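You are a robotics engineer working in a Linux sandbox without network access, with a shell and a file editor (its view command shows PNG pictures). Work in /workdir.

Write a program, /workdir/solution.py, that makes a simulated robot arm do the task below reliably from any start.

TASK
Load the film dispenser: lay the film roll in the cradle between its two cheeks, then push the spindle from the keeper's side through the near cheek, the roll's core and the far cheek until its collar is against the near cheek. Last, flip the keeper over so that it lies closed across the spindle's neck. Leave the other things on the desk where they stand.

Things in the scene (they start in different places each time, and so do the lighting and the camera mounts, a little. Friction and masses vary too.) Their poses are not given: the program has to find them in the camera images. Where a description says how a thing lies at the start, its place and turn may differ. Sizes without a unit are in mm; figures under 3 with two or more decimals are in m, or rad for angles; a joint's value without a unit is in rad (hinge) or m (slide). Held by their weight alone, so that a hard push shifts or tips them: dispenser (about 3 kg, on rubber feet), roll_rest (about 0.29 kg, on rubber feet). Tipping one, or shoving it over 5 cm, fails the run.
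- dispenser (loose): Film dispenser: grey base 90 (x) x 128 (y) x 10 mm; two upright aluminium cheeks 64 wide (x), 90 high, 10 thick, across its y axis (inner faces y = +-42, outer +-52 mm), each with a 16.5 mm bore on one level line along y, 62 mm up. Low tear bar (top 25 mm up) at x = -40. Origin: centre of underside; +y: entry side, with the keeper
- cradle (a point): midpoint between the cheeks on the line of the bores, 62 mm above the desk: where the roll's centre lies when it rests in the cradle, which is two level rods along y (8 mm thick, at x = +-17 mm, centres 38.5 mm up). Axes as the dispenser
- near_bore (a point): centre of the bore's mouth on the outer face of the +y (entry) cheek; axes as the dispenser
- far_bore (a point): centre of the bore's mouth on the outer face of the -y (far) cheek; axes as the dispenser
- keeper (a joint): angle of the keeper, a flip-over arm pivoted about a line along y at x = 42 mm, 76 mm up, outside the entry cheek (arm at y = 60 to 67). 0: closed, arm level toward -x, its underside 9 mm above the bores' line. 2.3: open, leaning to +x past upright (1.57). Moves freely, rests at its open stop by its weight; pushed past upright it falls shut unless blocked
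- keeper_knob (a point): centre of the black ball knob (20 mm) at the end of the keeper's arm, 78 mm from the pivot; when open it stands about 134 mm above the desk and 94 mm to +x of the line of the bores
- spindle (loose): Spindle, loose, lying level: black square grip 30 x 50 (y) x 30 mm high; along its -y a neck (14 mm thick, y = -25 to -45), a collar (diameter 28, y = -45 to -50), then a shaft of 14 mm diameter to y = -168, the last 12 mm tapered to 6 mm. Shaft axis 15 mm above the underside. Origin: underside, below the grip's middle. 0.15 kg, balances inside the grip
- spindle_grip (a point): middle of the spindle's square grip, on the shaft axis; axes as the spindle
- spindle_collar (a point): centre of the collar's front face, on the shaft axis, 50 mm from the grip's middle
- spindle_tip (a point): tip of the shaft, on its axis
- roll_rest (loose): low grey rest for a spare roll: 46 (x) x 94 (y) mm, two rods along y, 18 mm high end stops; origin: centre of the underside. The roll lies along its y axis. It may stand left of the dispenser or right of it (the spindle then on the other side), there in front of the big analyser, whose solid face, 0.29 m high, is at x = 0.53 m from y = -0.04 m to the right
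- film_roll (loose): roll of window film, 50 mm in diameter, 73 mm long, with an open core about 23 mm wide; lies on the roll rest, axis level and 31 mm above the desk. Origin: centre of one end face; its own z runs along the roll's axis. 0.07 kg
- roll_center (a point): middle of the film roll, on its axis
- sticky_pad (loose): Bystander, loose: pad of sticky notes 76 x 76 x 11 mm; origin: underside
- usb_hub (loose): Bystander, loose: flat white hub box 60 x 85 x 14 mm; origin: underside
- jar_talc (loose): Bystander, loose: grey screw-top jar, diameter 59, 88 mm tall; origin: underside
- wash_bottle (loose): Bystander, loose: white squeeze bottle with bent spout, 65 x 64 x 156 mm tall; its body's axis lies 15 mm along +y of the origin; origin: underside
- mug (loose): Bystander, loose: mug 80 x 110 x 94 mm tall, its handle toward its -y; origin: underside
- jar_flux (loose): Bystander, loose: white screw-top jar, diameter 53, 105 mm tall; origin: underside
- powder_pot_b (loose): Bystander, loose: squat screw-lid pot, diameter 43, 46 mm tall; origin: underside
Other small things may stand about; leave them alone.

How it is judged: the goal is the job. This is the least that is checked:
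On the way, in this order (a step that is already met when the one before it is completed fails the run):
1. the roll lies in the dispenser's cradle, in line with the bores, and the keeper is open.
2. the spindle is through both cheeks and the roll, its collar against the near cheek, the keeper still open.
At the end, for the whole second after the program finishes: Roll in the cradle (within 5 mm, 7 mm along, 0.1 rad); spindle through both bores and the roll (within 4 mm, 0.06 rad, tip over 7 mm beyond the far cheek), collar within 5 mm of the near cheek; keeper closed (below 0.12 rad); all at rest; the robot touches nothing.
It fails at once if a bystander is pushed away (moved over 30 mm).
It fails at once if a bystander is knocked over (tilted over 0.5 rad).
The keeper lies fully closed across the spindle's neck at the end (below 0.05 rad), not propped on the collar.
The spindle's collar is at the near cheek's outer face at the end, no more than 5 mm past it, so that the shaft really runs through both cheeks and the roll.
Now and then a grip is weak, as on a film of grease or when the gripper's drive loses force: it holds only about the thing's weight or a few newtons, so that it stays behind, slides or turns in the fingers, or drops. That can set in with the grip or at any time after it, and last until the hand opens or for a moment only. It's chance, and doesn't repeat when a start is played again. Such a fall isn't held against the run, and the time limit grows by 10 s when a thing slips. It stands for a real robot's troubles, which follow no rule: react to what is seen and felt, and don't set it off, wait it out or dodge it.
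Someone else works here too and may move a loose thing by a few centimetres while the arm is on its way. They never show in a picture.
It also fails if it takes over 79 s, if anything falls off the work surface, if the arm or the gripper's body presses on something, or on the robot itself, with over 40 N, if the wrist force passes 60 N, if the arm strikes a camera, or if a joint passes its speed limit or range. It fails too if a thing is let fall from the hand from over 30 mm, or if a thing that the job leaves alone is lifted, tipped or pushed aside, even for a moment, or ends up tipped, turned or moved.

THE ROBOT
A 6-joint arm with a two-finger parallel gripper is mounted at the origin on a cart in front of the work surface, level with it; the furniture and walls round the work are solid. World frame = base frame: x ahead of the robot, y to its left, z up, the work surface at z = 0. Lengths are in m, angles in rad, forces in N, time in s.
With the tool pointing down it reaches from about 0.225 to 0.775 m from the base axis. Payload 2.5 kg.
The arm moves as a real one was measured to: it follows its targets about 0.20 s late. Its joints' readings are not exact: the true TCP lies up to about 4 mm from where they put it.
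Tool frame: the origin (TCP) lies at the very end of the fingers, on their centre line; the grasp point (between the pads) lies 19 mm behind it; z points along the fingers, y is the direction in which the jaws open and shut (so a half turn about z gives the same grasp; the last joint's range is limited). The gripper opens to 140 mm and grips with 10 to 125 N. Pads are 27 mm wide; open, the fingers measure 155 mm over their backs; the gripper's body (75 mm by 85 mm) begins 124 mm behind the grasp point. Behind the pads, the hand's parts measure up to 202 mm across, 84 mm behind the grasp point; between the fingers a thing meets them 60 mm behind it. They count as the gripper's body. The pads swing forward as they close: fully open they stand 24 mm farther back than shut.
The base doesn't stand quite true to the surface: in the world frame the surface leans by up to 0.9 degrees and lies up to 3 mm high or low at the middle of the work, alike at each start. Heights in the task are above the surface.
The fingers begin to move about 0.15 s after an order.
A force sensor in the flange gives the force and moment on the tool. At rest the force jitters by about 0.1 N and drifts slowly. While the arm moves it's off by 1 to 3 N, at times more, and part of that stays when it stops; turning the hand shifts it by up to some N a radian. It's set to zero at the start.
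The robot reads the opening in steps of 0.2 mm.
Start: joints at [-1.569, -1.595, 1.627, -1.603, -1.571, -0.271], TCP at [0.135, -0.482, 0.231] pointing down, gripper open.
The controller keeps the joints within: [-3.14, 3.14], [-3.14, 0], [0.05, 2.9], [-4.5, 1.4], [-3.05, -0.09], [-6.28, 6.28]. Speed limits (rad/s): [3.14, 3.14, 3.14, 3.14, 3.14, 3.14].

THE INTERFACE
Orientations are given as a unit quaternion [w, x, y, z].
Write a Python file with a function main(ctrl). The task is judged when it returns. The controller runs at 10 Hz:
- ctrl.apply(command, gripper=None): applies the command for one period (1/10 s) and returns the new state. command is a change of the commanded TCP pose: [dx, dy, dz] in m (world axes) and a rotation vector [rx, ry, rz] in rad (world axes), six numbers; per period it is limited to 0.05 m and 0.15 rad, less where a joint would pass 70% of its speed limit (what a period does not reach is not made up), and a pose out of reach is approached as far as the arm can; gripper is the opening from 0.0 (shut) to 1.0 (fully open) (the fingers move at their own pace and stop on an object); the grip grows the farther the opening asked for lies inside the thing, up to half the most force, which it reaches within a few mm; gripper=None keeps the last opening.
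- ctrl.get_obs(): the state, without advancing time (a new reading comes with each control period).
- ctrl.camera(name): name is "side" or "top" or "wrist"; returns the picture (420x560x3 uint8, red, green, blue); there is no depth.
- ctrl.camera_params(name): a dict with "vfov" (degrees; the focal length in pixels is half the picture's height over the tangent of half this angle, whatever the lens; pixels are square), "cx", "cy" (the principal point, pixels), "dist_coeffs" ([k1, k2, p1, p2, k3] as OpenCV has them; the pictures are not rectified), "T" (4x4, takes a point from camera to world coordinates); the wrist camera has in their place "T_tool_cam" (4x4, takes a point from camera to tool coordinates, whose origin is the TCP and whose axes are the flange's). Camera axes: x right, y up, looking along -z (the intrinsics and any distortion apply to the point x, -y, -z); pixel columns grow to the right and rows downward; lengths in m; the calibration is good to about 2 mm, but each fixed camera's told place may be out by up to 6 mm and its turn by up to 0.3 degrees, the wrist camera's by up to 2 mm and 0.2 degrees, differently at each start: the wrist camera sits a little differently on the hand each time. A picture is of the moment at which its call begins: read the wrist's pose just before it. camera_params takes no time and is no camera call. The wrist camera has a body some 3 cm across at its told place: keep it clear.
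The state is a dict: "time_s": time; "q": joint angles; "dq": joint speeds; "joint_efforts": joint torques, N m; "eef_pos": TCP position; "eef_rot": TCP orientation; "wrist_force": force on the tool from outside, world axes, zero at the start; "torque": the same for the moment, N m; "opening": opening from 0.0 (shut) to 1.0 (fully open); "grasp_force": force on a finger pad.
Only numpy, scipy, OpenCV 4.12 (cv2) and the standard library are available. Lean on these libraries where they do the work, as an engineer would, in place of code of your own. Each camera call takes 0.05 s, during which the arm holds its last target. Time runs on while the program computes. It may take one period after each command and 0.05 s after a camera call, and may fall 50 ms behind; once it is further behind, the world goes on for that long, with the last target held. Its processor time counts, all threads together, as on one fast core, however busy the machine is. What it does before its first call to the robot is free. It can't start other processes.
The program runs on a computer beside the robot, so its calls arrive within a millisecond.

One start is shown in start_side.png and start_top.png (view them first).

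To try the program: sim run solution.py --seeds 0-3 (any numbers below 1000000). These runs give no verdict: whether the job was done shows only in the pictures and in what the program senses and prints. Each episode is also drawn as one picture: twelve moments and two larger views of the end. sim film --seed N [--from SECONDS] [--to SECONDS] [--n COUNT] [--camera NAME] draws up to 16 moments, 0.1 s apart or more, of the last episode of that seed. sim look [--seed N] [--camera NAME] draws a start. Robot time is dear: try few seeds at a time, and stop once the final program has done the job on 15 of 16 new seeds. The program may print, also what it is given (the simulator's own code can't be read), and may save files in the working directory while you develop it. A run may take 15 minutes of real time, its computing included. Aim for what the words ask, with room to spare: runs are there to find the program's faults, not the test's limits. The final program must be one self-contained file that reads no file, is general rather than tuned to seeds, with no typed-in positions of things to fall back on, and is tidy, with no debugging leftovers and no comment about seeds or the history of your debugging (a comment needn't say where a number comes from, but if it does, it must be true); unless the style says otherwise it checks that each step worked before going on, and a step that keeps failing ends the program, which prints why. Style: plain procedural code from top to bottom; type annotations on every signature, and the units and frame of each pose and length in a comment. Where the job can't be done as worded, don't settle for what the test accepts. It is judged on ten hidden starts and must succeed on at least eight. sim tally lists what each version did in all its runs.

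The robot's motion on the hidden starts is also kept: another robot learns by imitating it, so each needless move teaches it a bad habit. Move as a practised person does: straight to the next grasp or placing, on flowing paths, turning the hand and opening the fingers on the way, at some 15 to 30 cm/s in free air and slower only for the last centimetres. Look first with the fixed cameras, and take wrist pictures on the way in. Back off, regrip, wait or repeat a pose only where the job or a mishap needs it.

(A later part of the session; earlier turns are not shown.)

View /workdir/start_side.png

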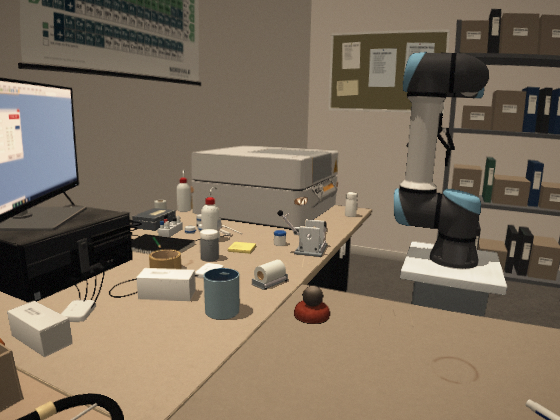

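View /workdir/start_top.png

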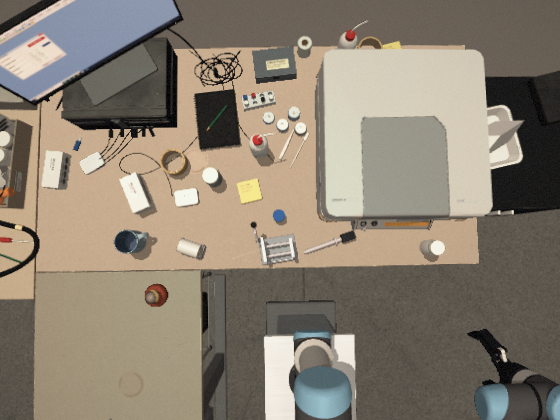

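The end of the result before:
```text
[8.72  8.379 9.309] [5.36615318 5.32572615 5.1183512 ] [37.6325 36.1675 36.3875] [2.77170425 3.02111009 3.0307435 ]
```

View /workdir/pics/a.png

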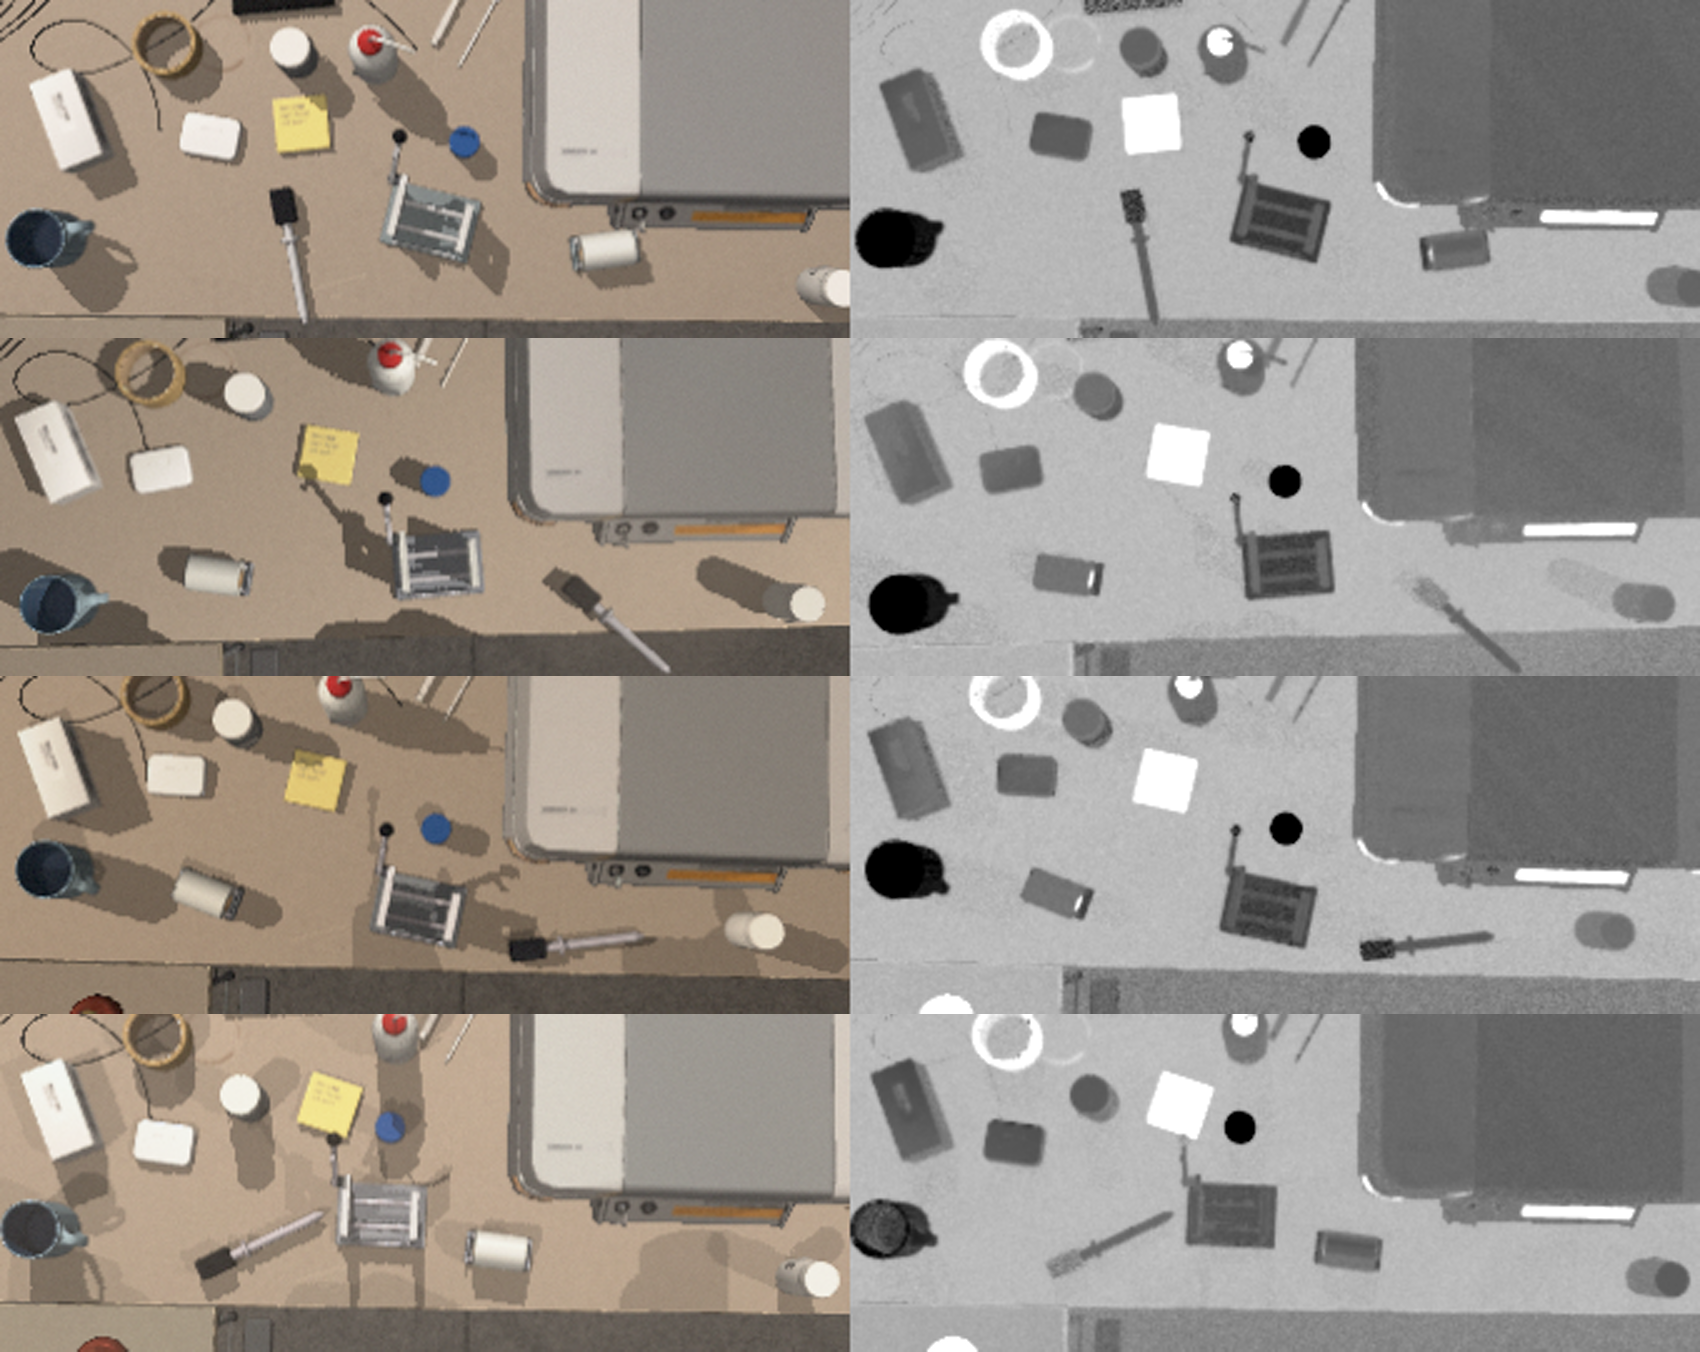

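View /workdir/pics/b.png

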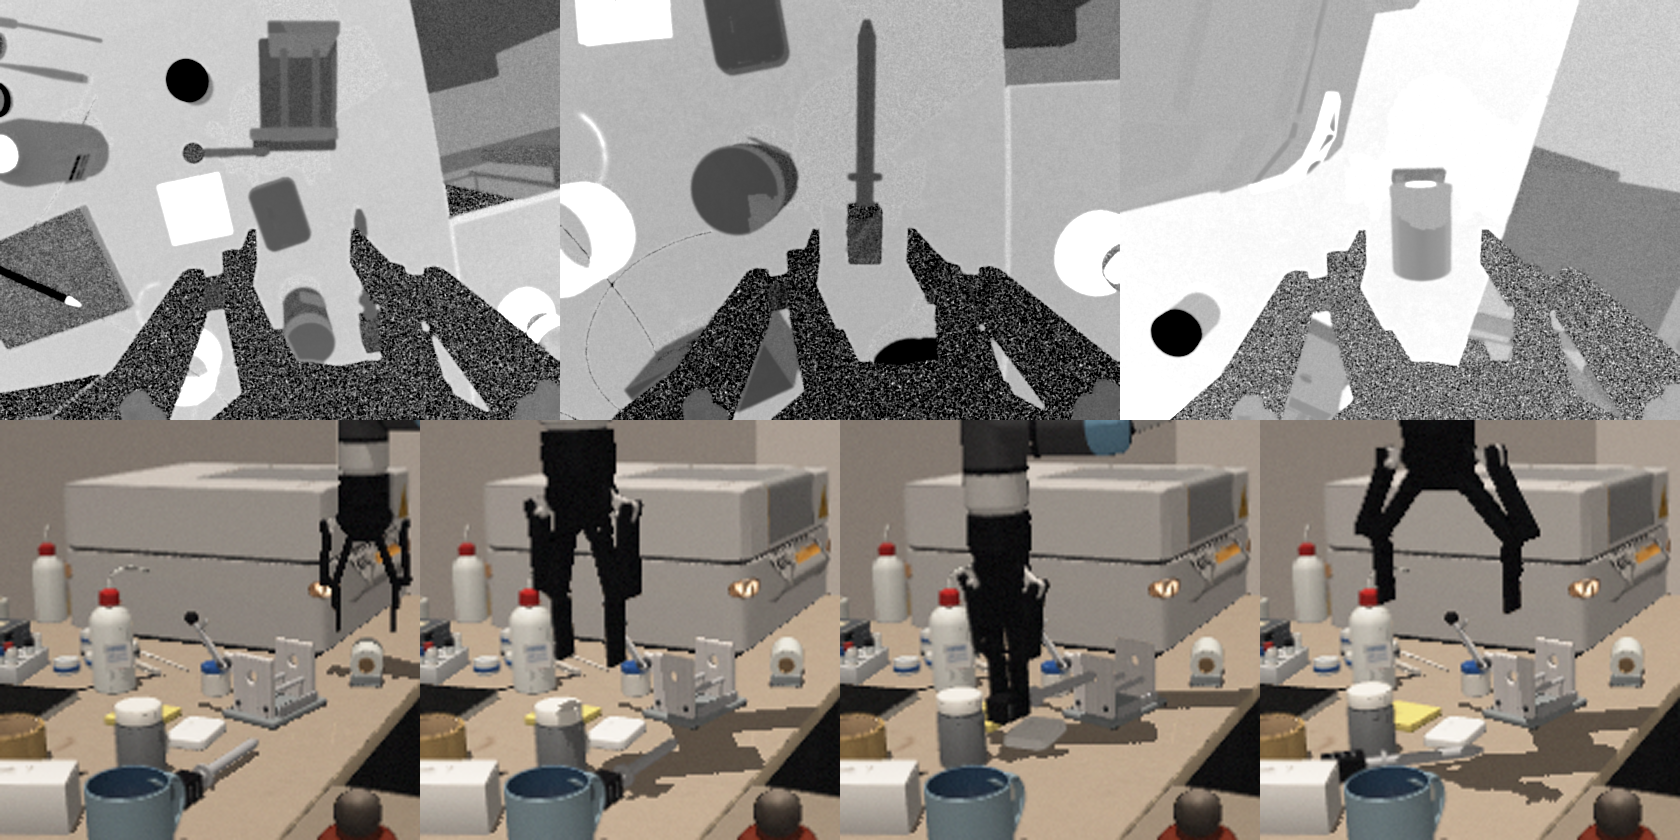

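```bash
cd /workdir; cat > dev/vis.py <<'E'
from dataclasses import dataclass, field
from typing import Any, Callable, Sequence

import cv2
import numpy as np
from scipy.spatial import ConvexHull
from scipy.spatial.transform import Rotation

cv2.setNumThreads(1)
Array = np.ndarray
MM = 1e-3

# ---------------------------------------------------------------- poses


def matrix(pose: Array) -> Array:
    """4x4 transform of a pose (m, rad; same frame)."""
    t = np.eye(4)
    t[:3, :3] = Rotation.from_euler("ZXY", pose[3:]).as_matrix()
    t[:3, 3] = pose[:3]
    return t


def vector(t: Array) -> Array:
    """Pose (m, rad; same frame) of a 4x4 transform."""
    return np.r_[t[:3, 3], Rotation.from_matrix(t[:3, :3]).as_euler("ZXY")]


def compose(outer: Array, inner: Array) -> Array:
    """The pose `inner`, given in the frame `outer`, in outer's own parent frame (m, rad)."""
    return vector(matrix(outer) @ matrix(inner))


def inverse(pose: Array) -> Array:
    """Pose of the parent frame in the frame `pose` (m, rad)."""
    return vector(np.linalg.inv(matrix(pose)))


def shift(x: float = 0.0, y: float = 0.0, z: float = 0.0, yaw: float = 0.0, pitch: float = 0.0,
          roll: float = 0.0) -> Array:
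    """A pose from its named parts (m, rad; any frame)."""
    return np.array([x, y, z, yaw, pitch, roll], float)


def wrap(angle: float, period: float = 2 * np.pi) -> float:
    """The angle (rad) brought within half a period of zero."""
    return (angle + period / 2) % period - period / 2


# ---------------------------------------------------------------- shapes


@dataclass
class Shape:
    """A union of convex parts, with points sampled along their edges (m, the thing's frame)."""
    planes: Array    # (P, 4) outward face planes of all parts
    starts: Array    # index of each part's first plane
    points: Array    # (N, 3) edge points
    tangents: Array  # (N, 3) edge directions
    normals: Array   # (N, 2, 3) normals of the two faces that meet there
    lengths: Array   # (N,) length of edge that each point stands for


def box(x: Sequence[float], y: Sequence[float], z: Sequence[float]) -> Array:
    """Corners of a box from its extents (mm, the thing's frame)."""
    return np.array([[a, b, c] for a in x for b in y for c in z], float)


def lathe(profile: Sequence[tuple[float, float]], x: float = 0.0, z: float = 0.0, sides: int = 16) -> Array:
    """Corners of a round part along y through (x, z), from (y, radius) pairs (mm, the thing's frame)."""
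    turn = (np.arange(sides) + 0.5) * 2 * np.pi / sides
    return np.array([[x + r * np.cos(a), y, z + r * np.sin(a)] for y, r in profile for a in turn])


def make_shape(parts: Sequence[Array], spacing: float = 4.0) -> Shape:
    """A shape from the corners of its convex parts; corners and edge spacing in mm, the thing's frame."""
    planes, samples = [], []
    for corners in parts:
        hull = ConvexHull(corners * MM)
        planes.append(np.unique(hull.equations.round(6) + 0.0, axis=0))
        for face, neighbours in enumerate(hull.neighbors):
            for k, other in enumerate(neighbours):
                pair = hull.equations[[face, other], :3]
                if other < face or pair[0] @ pair[1] > 0.9999:
                    continue
                a, b = hull.points[np.delete(hull.simplices[face], k)]
                length = np.linalg.norm(b - a)
                count = max(1, round(length / (spacing * MM)))
                samples += [(a + (b - a) * (i + 0.5) / count, (b - a) / length, pair, length / count)
                            for i in range(count)]
    starts = np.cumsum([0] + [len(p) for p in planes[:-1]])
    return Shape(np.vstack(planes), starts, *map(np.array, zip(*samples)))


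def upright(corners: Array) -> Array:
    """Corners of a part along y (mm), stood up along z."""
    return corners[:, [0, 2, 1]]


def keeper_parts(angle: float) -> list[Array]:
    """Corners of the keeper's arm and knob at a hinge angle (rad), in mm in the dispenser's frame."""
    arm = box((-70, 4), (60, 67), (-5, 5))
    knob = upright(lathe([(10.2 * np.sin(a), 10.2 * np.cos(a)) for a in np.linspace(-1.3, 1.3, 6)], sides=12))
    hinge = Rotation.from_rotvec([0, angle, 0])
    return [hinge.apply(part) + [42, 0, 14] for part in (arm, knob + [-78, 63.5, 0])]


FRAME_PARTS = [box((-45, 45), (-64, 64), (-62, -52)),
               box((-32, 32), (-52, -42), (-52, 28)), box((-32, 32), (42, 52), (-52, 28)),
               box((32, 50), (42, 52), (4, 24)),
               lathe([(-42, 4), (42, 4)], 17, -23.5, 12), lathe([(-42, 4), (42, 4)], -17, -23.5, 12)]
DISPENSER = make_shape(FRAME_PARTS + keeper_parts(2.3))
ROLL_PART = lathe([(-36.5, 25), (36.5, 25)], sides=32)
ROLL = make_shape([ROLL_PART], 3)
ROLL_ON_REST = make_shape([ROLL_PART, box((-23, 23), (-47, 47), (-31, -26)),
                           box((-23, 23), (43, 47), (-26, -13)), box((-23, 23), (-47, -43), (-26, -13))])
SPINDLE = make_shape([box((-15, 15), (-25, 25), (-15, 15)), lathe([(-45, 14), (-50, 14)]),
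                      lathe([(-25, 7), (-156, 7), (-168, 3)], sides=24)], 3)


def blocked(shape: Shape, eye: Array, points: Array, reach: float) -> Array:
    """Which rays from the eye meet the shape before `reach` times the way to the points (m, its frame)."""
    slope = (points - eye).astype(np.float32) @ shape.planes[:, :3].T.astype(np.float32)
    outside = (shape.planes[:, :3] @ eye + shape.planes[:, 3] + 0.3 * MM).astype(np.float32)
    crossing = -outside / np.where(slope == 0, np.float32(1e-12), slope)
    enter = np.maximum.reduceat(np.where(slope < 0, crossing, np.float32(0)), shape.starts, axis=1)
    leave = np.minimum.reduceat(np.where(slope >= 0, crossing, np.float32(reach)), shape.starts, axis=1)
    return (enter < leave).any(axis=1)


# ---------------------------------------------------------------- pictures


@dataclass
class View:
    """One picture with its camera."""
    image: Array       # float32 red, green, blue
    usable: Array      # False where the gripper or the picture's border is
    intrinsics: Array  # 3x3, pixels
    distortion: Array
    camera: Array      # 4x4, camera (OpenCV axes) to the frame the view is given in, m


def make_view(image: Array, params: dict, mount: Array, wrist: bool) -> View:
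    """A view from a picture; `mount` (4x4, m) takes the told camera frame to the view's frame."""
    focal = image.shape[0] / 2 / np.tan(np.radians(params["vfov"]) / 2)
    intrinsics = np.array([[focal, 0, params["cx"] - 0.5], [0, focal, params["cy"] - 0.5], [0, 0, 1]])
    hidden = np.ones(image.shape[:2], np.uint8)
    hidden[3:-3, 3:-3] = 0
    if wrist:
        dark = (cv2.blur(cv2.cvtColor(image, cv2.COLOR_RGB2GRAY), (3, 3)) < 19).astype(np.uint8)
        dark[:int(params["cy"]) + 10] = 0
        dark[-1] = 1
        labels = cv2.connectedComponents(dark)[1]
        hidden |= cv2.dilate((labels == labels[-1, 0]).astype(np.uint8), np.ones((9, 9), np.uint8))
    return View(image.astype(np.float32), hidden == 0, intrinsics, np.asarray(params["dist_coeffs"], float),
                mount @ np.diag([1.0, -1.0, -1.0, 1.0]))


def project(view: View, points: Array) -> tuple[Array, Array]:
    """Pixels (N, 2) of points (m, the view's frame) and their derivatives (N, 2, 3) in pixels per m."""
    turn = view.camera[:3, :3]
    local = (points - view.camera[:3, 3]) @ turn
    local[:, 2] = np.maximum(local[:, 2], np.hypot(local[:, 0], local[:, 1]) / 1.5)
    pixels, jacobian = cv2.projectPoints(local, np.zeros(3), np.zeros(3), view.intrinsics, view.distortion)
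    return pixels[:, 0], jacobian[:, 3:6].reshape(-1, 2, 3) @ turn.T


def outline(view: View, shape: Shape, pose: Array,
            covers: Sequence[tuple[Shape, Array]] = ()) -> tuple[Array, Array, Array, Array]:
    """The edges that a shape at a pose shows, less what other shapes cover (m, rad; the view's frame).

    Returns points, outward directions across the line of sight, which points lie on the
    silhouette, and the length of edge (m) that each stands for.
    """
    t = matrix(pose)
    eye = (view.camera[:3, 3] - t[:3, 3]) @ t[:3, :3]
    facing = np.einsum("nkj,nj->nk", shape.normals, eye - shape.points) > 0
    crease = np.einsum("nj,nj->n", shape.normals[:, 0], shape.normals[:, 1]) < 0.5
    pick = np.flatnonzero((facing[:, 0] != facing[:, 1]) | (crease & facing[:, 0]))
    pick = pick[~blocked(shape, eye, shape.points[pick], 1.0)]
    points = shape.points[pick]
    across = np.cross(shape.tangents[pick], points - eye)
    size = np.linalg.norm(across, axis=1) + 1e-12
    lengths = shape.lengths[pick] * size / np.linalg.norm(points - eye, axis=1)
    across *= (np.where(np.einsum("nj,nj->n", across, shape.normals[pick].sum(1)) < 0, -1, 1) / size)[:, None]
    rim = ~blocked(shape, eye, points + 1.5 * MM * across, 3.0)
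    points, across = points @ t[:3, :3].T + t[:3, 3], across @ t[:3, :3].T
    for cover, cover_pose in covers:
        c = matrix(cover_pose)
        eye = (view.camera[:3, 3] - c[:3, 3]) @ c[:3, :3]
        for side in (-2 * MM, 2 * MM):
            lengths[blocked(cover, eye, (points + side * across - c[:3, 3]) @ c[:3, :3], 1.0)] = 0
    keep = lengths > 0.3 * MM
    return points[keep], across[keep], rim[keep], lengths[keep]


def shades(rgb: Array) -> tuple[Array, Array]:
    """Log brightness and warmth (log of red over blue: high on the desk, and blind to shadows)."""
    red, green, blue = rgb[..., 0], rgb[..., 1], rgb[..., 2]
    return np.log(red + green + blue + 60), np.log((red + 10) / (blue + 10))


def search(view: View, shape: Shape, centre: Array, half: Sequence[float], yaws: Array, cell: float,
           covers: Sequence[tuple[Shape, Array]] = ()) -> list[tuple[float, Array]]:
    """Match a shape's edges over a level window; returns (score, pose) for each yaw, the best first.

    centre: pose (m, rad) at the window's middle; half: its half sizes along x and y; cell: grid
    step (m); yaws in rad; all in the view's frame.
    """
    eye = view.camera[:3, 3]
    margin = int(1.3 * np.linalg.norm(shape.points, axis=1).max() / cell) + 2
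    nx, ny = (2 * int(h / cell) + 1 for h in half)
    corner = centre[:2] - cell * np.array([margin + nx // 2, margin + ny // 2])
    grid_to_ray = view.camera[:3, :3].T @ np.c_[[cell, 0, 0], [0, cell, 0], np.r_[corner, centre[2]] - eye]
    maps = cv2.initUndistortRectifyMap(view.intrinsics, view.distortion, np.linalg.inv(grid_to_ray), np.eye(3),
                                       (nx + 2 * margin, ny + 2 * margin), cv2.CV_32FC1)
    pixel = np.linalg.norm(centre[:3] - eye) / view.intrinsics[0, 0]
    flat = cv2.remap(cv2.GaussianBlur(view.image, (0, 0), 0.55 * cell / pixel), *maps, cv2.INTER_LINEAR)
    usable = cv2.erode(cv2.remap(view.usable.astype(np.uint8), *maps, cv2.INTER_NEAREST), None)
    steps = []
    for shade, full in zip(shades(flat), (0.25, 0.12)):
        gx, gy = (cv2.Sobel(shade, -1, *order, scale=0.25) for order in ((1, 0), (0, 1)))
        size = cv2.magnitude(gx, gy) + 1e-6
        steps.append((gx / size, gy / size, usable * size / (size + full / 2)))
    responses = np.empty((2, 16) + usable.shape, np.uint16)
    for k in range(8):
        along = [x * np.float32(np.cos(k * np.pi / 8)) + y * np.float32(np.sin(k * np.pi / 8)) for x, y, _ in steps]
        bright, warm = (a * a * a * a * a * step[2] for a, step in zip(along, steps))
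        responses[0, k] = responses[0, k + 8] = 100 * np.abs(bright)
        responses[1, k] = responses[0, k] // 2 + 100 * np.maximum(warm, 0)
        responses[1, k + 8] = responses[0, k] // 2 + 100 * np.maximum(-warm, 0)
    found = []
    for yaw in yaws:
        pose = np.r_[centre[:3], yaw, centre[4:]]
        points, across, rim, lengths = outline(view, shape, pose, covers)
        if len(points) < 10:
            continue
        pick = np.searchsorted(np.cumsum(lengths), (np.arange(100) + 0.5) / 100 * lengths.sum())
        rays = points[pick] - eye
        on_plane = eye[:2] + rays[:, :2] * (centre[2] - eye[2]) / rays[:, 2:]
        cells = np.clip(np.rint((on_plane - centre[:2]) / cell).astype(int) + margin, 0, 2 * margin)
        bins = np.rint(np.arctan2(across[pick, 1], across[pick, 0]) * 8 / np.pi).astype(int) % 16
        total = np.zeros((ny, nx), np.uint16)
        for (col, row), k, kind in zip(cells.tolist(), bins.tolist(), rim[pick].astype(int).tolist()):
            total += responses[kind, k, row:row + ny, col:col + nx]
        _, best, _, place = cv2.minMaxLoc(total)
        pose[:2] += cell * (np.array(place) - [nx // 2, ny // 2])
        found.append((best / 1e4, pose))
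    return sorted(found, key=lambda item: -item[0])


def measure_edges(view: View, pixels: Array, normals: Array, rim: Array, reach: int) -> tuple[Array, Array]:
    """Edges within `reach` pixels along each normal: their offsets (pixels) and qualities (0 to 1)."""
    offsets = np.arange(-reach - 2, reach + 3)
    tangents = normals[:, ::-1] * [1, -1]
    line = pixels[:, None] + offsets[:, None] * normals[:, None]
    profile = sum(cv2.remap(view.image, (line + side * tangents[:, None]).astype(np.float32), None,
                            cv2.INTER_LINEAR, borderMode=cv2.BORDER_REPLICATE) for side in (-2, -1, 0, 1, 2)) / 5
    slope = np.linalg.norm(profile[:, 2:] - profile[:, :-2], axis=2)
    before, here, after = slope[:, :-2], slope[:, 1:-1], slope[:, 2:]
    peak = (here > before) & (here >= after) & (here > 9)
    place = offsets[2:-2] + np.where(peak, 0.5 * (after - before) / (2 * here - before - after + 1e-6), 0)
    bright, warm = (shade[:, 4:] - shade[:, :-4] for shade in shades(profile))
    contrast = np.minimum(np.abs(bright) / 0.12, 1)
    quality = np.where(rim[:, None], 0.4 * contrast + np.clip(warm / 0.12, 0, 1) * 0.6 + 0.3 * (bright > 0.5),
                       np.maximum(contrast, np.abs(warm) / 0.12))
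    return place, np.minimum(quality, 1) * peak


def fit(view: View, shape: Shape, pose: Array, cov: Array, covers: Sequence[tuple[Shape, Array]] = (),
        reaches: Sequence[int] = (8, 3)) -> tuple[Array, Array, float, float]:
    """Refine a pose (m, rad; the view's frame) with covariance `cov` on the picture's edges.

    Returns the pose, its covariance, the share of the visible outline that lies on an edge in the
    picture, and the length of that outline (m).
    """
    prior, stiffness = pose, np.linalg.inv(cov)
    for reach in reaches:
        points, across, rim, lengths = outline(view, shape, pose, covers)
        if len(points) < 10:
            return prior, cov, 0.0, 0.0
        pixels, slopes = project(view, points)
        col, row = np.clip(np.rint(pixels).astype(int), 0, np.array(view.usable.shape[::-1]) - 1).T
        keep = view.usable[row, col]
        if keep.sum() < 10:
            return prior, cov, 0.0, 0.0
        points, across, rim, lengths, pixels, slopes = (a[keep] for a in (points, across, rim, lengths, pixels, slopes))
        normals = np.einsum("nji,nj->ni", np.linalg.inv(slopes @ slopes.transpose(0, 2, 1)),
                            np.einsum("nij,nj->ni", slopes, across))
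        normals /= np.linalg.norm(normals, axis=1, keepdims=True)
        pull = np.einsum("ni,nij->nj", normals, slopes)
        axes = np.array([[0, 0, 1], [np.cos(pose[3]), np.sin(pose[3]), 0], matrix(pose)[:3, 1]])
        jacobian = np.c_[pull, np.cross(points - pose[:3], pull) @ axes.T]
        place, quality = measure_edges(view, pixels, normals, rim, reach)
        step, rows = np.zeros(6), np.arange(len(points))
        for width in np.geomspace(0.7 * reach, 0.8, 7):
            match = quality * np.exp(-0.5 * ((place - (jacobian @ step)[:, None]) / width) ** 2)
            best = match.argmax(axis=1)
            weight = match[rows, best] * lengths / (4 * MM)
            information = stiffness + (jacobian.T * weight) @ jacobian
            step = np.linalg.solve(information, (jacobian.T * weight) @ place[rows, best] + stiffness @ (prior - pose))
        pose = pose + step
    return pose, np.linalg.inv(information), float(np.average(match[rows, best], weights=lengths)), lengths.sum()
E
cat > dev/util.py <<'E'
import pickle,sys,time
sys.path.insert(0,'/workdir/dev')
from vis import *
np.set_printoptions(precision=4,suppress=True,linewidth=200)
def tool(o):
    T=np.eye(4);T[:3,:3]=Rotation.from_quat(o['eef_rot'],scalar_first=True).as_matrix();T[:3,3]=o['eef_pos'];return T
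def draw(v,items,scale=4,size=None,centre=None):
    im=cv2.resize(v.image[...,::-1].astype('u1'),None,fx=scale,fy=scale,interpolation=cv2.INTER_CUBIC); allp=[]
    for sh,p,*cov in items:
        pts,a,rim,l=outline(v,sh,p,*cov)
        if not len(pts): continue
        px=(project(v,pts)[0]+.5)*scale-.5; allp.append(px)
        for q,r in zip(px,rim): cv2.circle(im,tuple(int(k) for k in np.rint(q)),1,(0,0,255) if r else (0,255,0),-1)
    if size:
        a=np.vstack(allp) if allp else np.zeros((1,2)); c=(a.min(0)+a.max(0))/2 if centre is None else np.array(centre)*scale
        c=np.clip(c,np.array(size)/2,np.array(im.shape[1::-1])-np.array(size)/2)
        im=cv2.getRectSubPix(im,size,tuple(float(k) for k in np.rint(c)+.5))
    return im
def grid(ims,n,f):
    while len(ims)%n: ims.append(ims[0]*0)
    cv2.imwrite(f,np.vstack([np.hstack(ims[i:i+n]) for i in range(0,len(ims),n)]))
E
cat > dev/t1.py <<'E'
from util import *
d=pickle.load(open('data/survey0.pkl','rb')); W=d['par']['wrist']
cov=np.diag(np.array([.008,.008,.005,.05,.02,.02])**2)
ims=[]
for name,sh,p0,pre in [('disp',DISPENSER,shift(.548,.175,.062,-.25),'disp'),('roll',ROLL,shift(.472,-.01,.031,.27),'roll'),('sp',SPINDLE,shift(.524,.49,.015,-.09),('sp_hi','sp_lo','sp_g'))]:
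  for t,n,o,im in d['pics']:
    if n=='wrist' and t.startswith(pre):
        t0=time.perf_counter();v=make_view(im,W,tool(o)@W['T_tool_cam'],True);t1=time.perf_counter()
        r=search(v,sh,p0,(.06,.06),p0[3]+np.arange(-5,6)*.06,.002);t2=time.perf_counter()
        p,c,s,l=fit(v,sh,r[0][1],cov);t3=time.perf_counter()
        print('%-10s'%t,'%.2f'%r[0][0],p*1000//.1*.1,np.sqrt(np.diag(c)).round(4)*1000,'%.2f %.2f'%(s,l),'ms %.0f %.0f %.0f'%((t1-t0)*1e3,(t2-t1)*1e3,(t3-t2)*1e3))
        if t in('disp_lo','disp_b','disp_c','disp_d','roll_lo','sp_hi'): ims.append(draw(v,[(sh,p)],4,(900,700)))
grid(ims,2,'pics/a.png')
E
OPENBLAS_NUM_THREADS=1 python3 dev/t1.py
```

View /workdir/pics/a.png

```text
disp_hi_mv 0.12 [ 542.4  179.1   63.5 -233.     6.6  -15. ] [0.4 0.8 1.1 6.7 4.8 9.3] 0.80 0.36 ms 11 50 8
disp_hi_mv 0.14 [ 542.7  179.5   62.5 -233.8   13.8  -14. ] [0.3 0.7 0.9 5.1 7.6 8. ] 0.67 0.43 ms 2 41 8
disp_hi_mv 0.23 [ 543.3  178.5   65.  -237.5   14.   -16.2] [0.2 0.4 1.  3.8 3.6 4.8] 0.64 0.78 ms 2 43 9
disp_hi_mv 0.43 [ 543.3  178.8   63.3 -233.5    8.8  -18.6] [0.2 0.2 0.6 2.8 2.8 4.1] 0.62 1.23 ms 2 44 10
disp_hi    0.49 [ 544.   178.9   63.3 -233.9   12.8  -16.1] [0.2 0.2 0.6 2.5 2.7 3.7] 0.66 1.40 ms 2 40 10
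disp_lo_mv 0.46 [ 543.5  178.9   63.3 -235.8   13.5  -18.6] [0.2 0.2 0.6 2.6 2.6 4.2] 0.64 1.32 ms 1 39 10
disp_lo_mv 0.47 [ 543.3  178.9   62.9 -233.1   11.   -22.3] [0.1 0.1 0.5 2.5 2.3 3.7] 0.66 1.29 ms 2 42 11
disp_lo_mv 0.42 [ 543.1  178.8   63.  -234.4   10.6  -20.4] [0.1 0.1 0.4 2.4 2.1 3.5] 0.65 1.27 ms 2 42 12
disp_lo    0.42 [ 543.1  178.7   63.  -233.2   10.1  -20.5] [0.1 0.1 0.4 2.3 2.  3.6] 0.65 1.26 ms 2 45 11
disp_b_mv  0.47 [ 543.5  179.    63.4 -236.1   18.1  -19.6] [0.2 0.2 0.6 2.7 3.  4.3] 0.65 1.23 ms 2 56 9
disp_b_mv  0.50 [ 543.7  179.3   62.6 -235.9   12.8  -16.8] [0.1 0.1 0.5 2.3 3.1 3.5] 0.61 1.40 ms 1 43 10
disp_b_mv  0.61 [ 544.   179.2   61.9 -232.6   17.5  -15.6] [0.1 0.1 0.5 2.  2.4 3.2] 0.68 1.45 ms 1 35 10
disp_b     0.55 [ 544.2  179.2   61.9 -236.2   11.4  -18.3] [0.1 0.1 0.5 2.  2.4 3. ] 0.68 1.37 ms 1 35 10
disp_c_mv  0.56 [ 544.2  179.2   61.7 -235.9   12.1  -17.6] [0.1 0.1 0.5 2.  2.4 3. ] 0.67 1.37 ms 1 37 10
disp_c_mv  0.52 [ 544.   179.2   62.  -235.3   14.2  -18.3] [0.1 0.1 0.6 1.9 1.8 3.2] 0.69 1.38 ms 1 42 10
disp_c_mv  0.48 [ 543.7  179.    61.7 -235.6   15.3  -17.5] [0.1 0.1 0.6 1.8 1.9 3.2] 0.73 1.14 ms 1 37 10
disp_c     0.38 [ 543.7  178.5   61.8 -236.1   11.1  -15.3] [0.1 0.1 0.4 1.8 1.8 3. ] 0.67 0.94 ms 1 39 9
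disp_d_mv  0.38 [ 543.6  178.6   62.  -237.1    9.1  -16.2] [0.1 0.1 0.4 1.8 1.8 2.9] 0.67 0.97 ms 2 38 9
disp_d_mv  0.35 [ 543.5  178.5   61.4 -237.7    7.5  -11.2] [0.1 0.2 0.5 1.9 2.  2.8] 0.72 1.07 ms 1 38 10
disp_d_mv  0.45 [ 543.4  178.5   60.2 -237.9   10.8   -8.8] [0.1 0.3 0.5 1.9 1.8 2.6] 0.65 1.33 ms 1 40 10
disp_d     0.57 [ 543.1  178.7   60.2 -239.5   10.8   -8. ] [0.1 0.3 0.4 2.1 2.  2.5] 0.67 1.49 ms 1 38 11
roll_hi_mv 0.16 [415.1 -56.   32.3   5.9   0.    0.1] [ 0.5  3.5  4.8 20.3 19.9 20. ] 0.14 0.22 ms 2 14 4
roll_hi_mv 0.20 [417.4 -62.6  32.7   7.5   0.3  -0.1] [ 0.5  4.4  4.6 19.4 20.  20. ] 0.11 0.28 ms 1 15 4
roll_hi_mv 0.28 [471.8 -25.9  30.8 290.7  -3.7   0. ] [ 0.4  1.3  4.2 12.1 16.2 20. ] 0.65 0.15 ms 1 14 4
roll_hi_mv 0.48 [475.3 -22.7  28.4 234.2 -17.   -0.7] [ 0.3  0.6  3.5 10.8 10.8 20. ] 0.55 0.25 ms 1 16 5
roll_hi    0.60 [469.2  -8.   23.6 321.   53.1  -0.5] [ 0.2  0.4  1.7  9.6 11.6 20. ] 0.63 0.29 ms 1 14 5
roll_lo_mv 0.60 [471.6  -7.7  25.4 250.5  53.9  -0.1] [ 0.3  0.4  1.7 10.2 11.5 20. ] 0.54 0.29 ms 1 16 5
roll_lo_mv 0.62 [471.2  -7.3  23.8 271.6  60.7  -0.8] [ 0.3  0.4  1.5  9.6 11.5 20. ] 0.55 0.29 ms 2 17 7
roll_lo_mv 0.62 [471.4 -10.   28.7 265.6  12.1  -3.1] [ 0.2  0.4  1.1  8.2 11.6 19.8] 0.56 0.29 ms 2 22 7
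roll_lo    0.62 [471.4 -10.3  29.2 268.5  16.4  -3.5] [ 0.2  0.3  1.   7.6 10.5 19.7] 0.58 0.29 ms 2 18 4
sp_hi_mv   0.16 [580.5 444.5  16.7  -9.5  -5.9  -1.6] [ 0.7  0.5  3.2  5.5 16.6 19.7] 0.13 0.53 ms 2 37 7
sp_hi_mv   0.22 [519.2 496.2  15.9 -87.3  12.4 -26. ] [ 0.6  0.5  2.5  4.9 15.6 15.4] 0.66 0.22 ms 2 32 7
sp_hi_mv   0.62 [518.8 496.8   9.2 -89.1   0.4 -26.5] [ 0.3  0.5  1.8  3.3 14.7 13.2] 0.61 0.53 ms 2 32 6
sp_hi_mv   0.78 [520.6 496.   13.  -95.2   8.3  16.7] [ 0.2  0.4  1.7  2.6 14.  12.5] 0.65 0.61 ms 2 28 7
sp_hi      0.76 [520.9 495.9  13.5 -94.1  11.    5.7] [ 0.2  0.4  1.9  2.3 14.8 11.7] 0.71 0.62 ms 1 29 7
sp_lo_mv   0.77 [520.8 496.1  13.  -93.4  16.2   4.8] [ 0.2  0.4  1.9  2.3 14.9 11.7] 0.69 0.62 ms 2 26 7
sp_lo_mv   0.78 [520.7 496.3  11.6 -95.8  34.4   3.9] [ 0.2  0.3  1.6  2.  13.2 11.1] 0.71 0.61 ms 2 28 6
sp_lo_mv   0.81 [520.7 495.8  12.7 -95.1  19.4   5.1] [ 0.2  0.3  1.3  1.9 12.  10.5] 0.66 0.61 ms 1 29 7
sp_lo      0.78 [520.7 495.7  12.7 -95.6  19.7   5.5] [ 0.1  0.3  1.2  1.8 11.9 10. ] 0.64 0.61 ms 2 27 7
sp_g_mv    0.79 [520.6 495.8  12.5 -94.8  15.7   5.6] [ 0.1  0.3  1.1  1.8 11.6 10.1] 0.63 0.61 ms 2 28 6
sp_g_mv    0.80 [520.5 495.1  13.6 -93.4   6.   10.5] [0.1 0.3 1.  1.7 9.9 9.6] 0.62 0.61 ms 1 30 8
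sp_g_mv    0.78 [520.3 495.6  12.2 -94.4   4.9   7.8] [ 0.1  0.3  0.9  1.7 10.7  9.3] 0.62 0.60 ms 2 28 6
sp_g       0.78 [520.4 495.7  12.2 -95.3   8.3   8.5] [ 0.1  0.3  0.8  1.7 10.5  9. ] 0.63 0.59 ms 2 29 7
```

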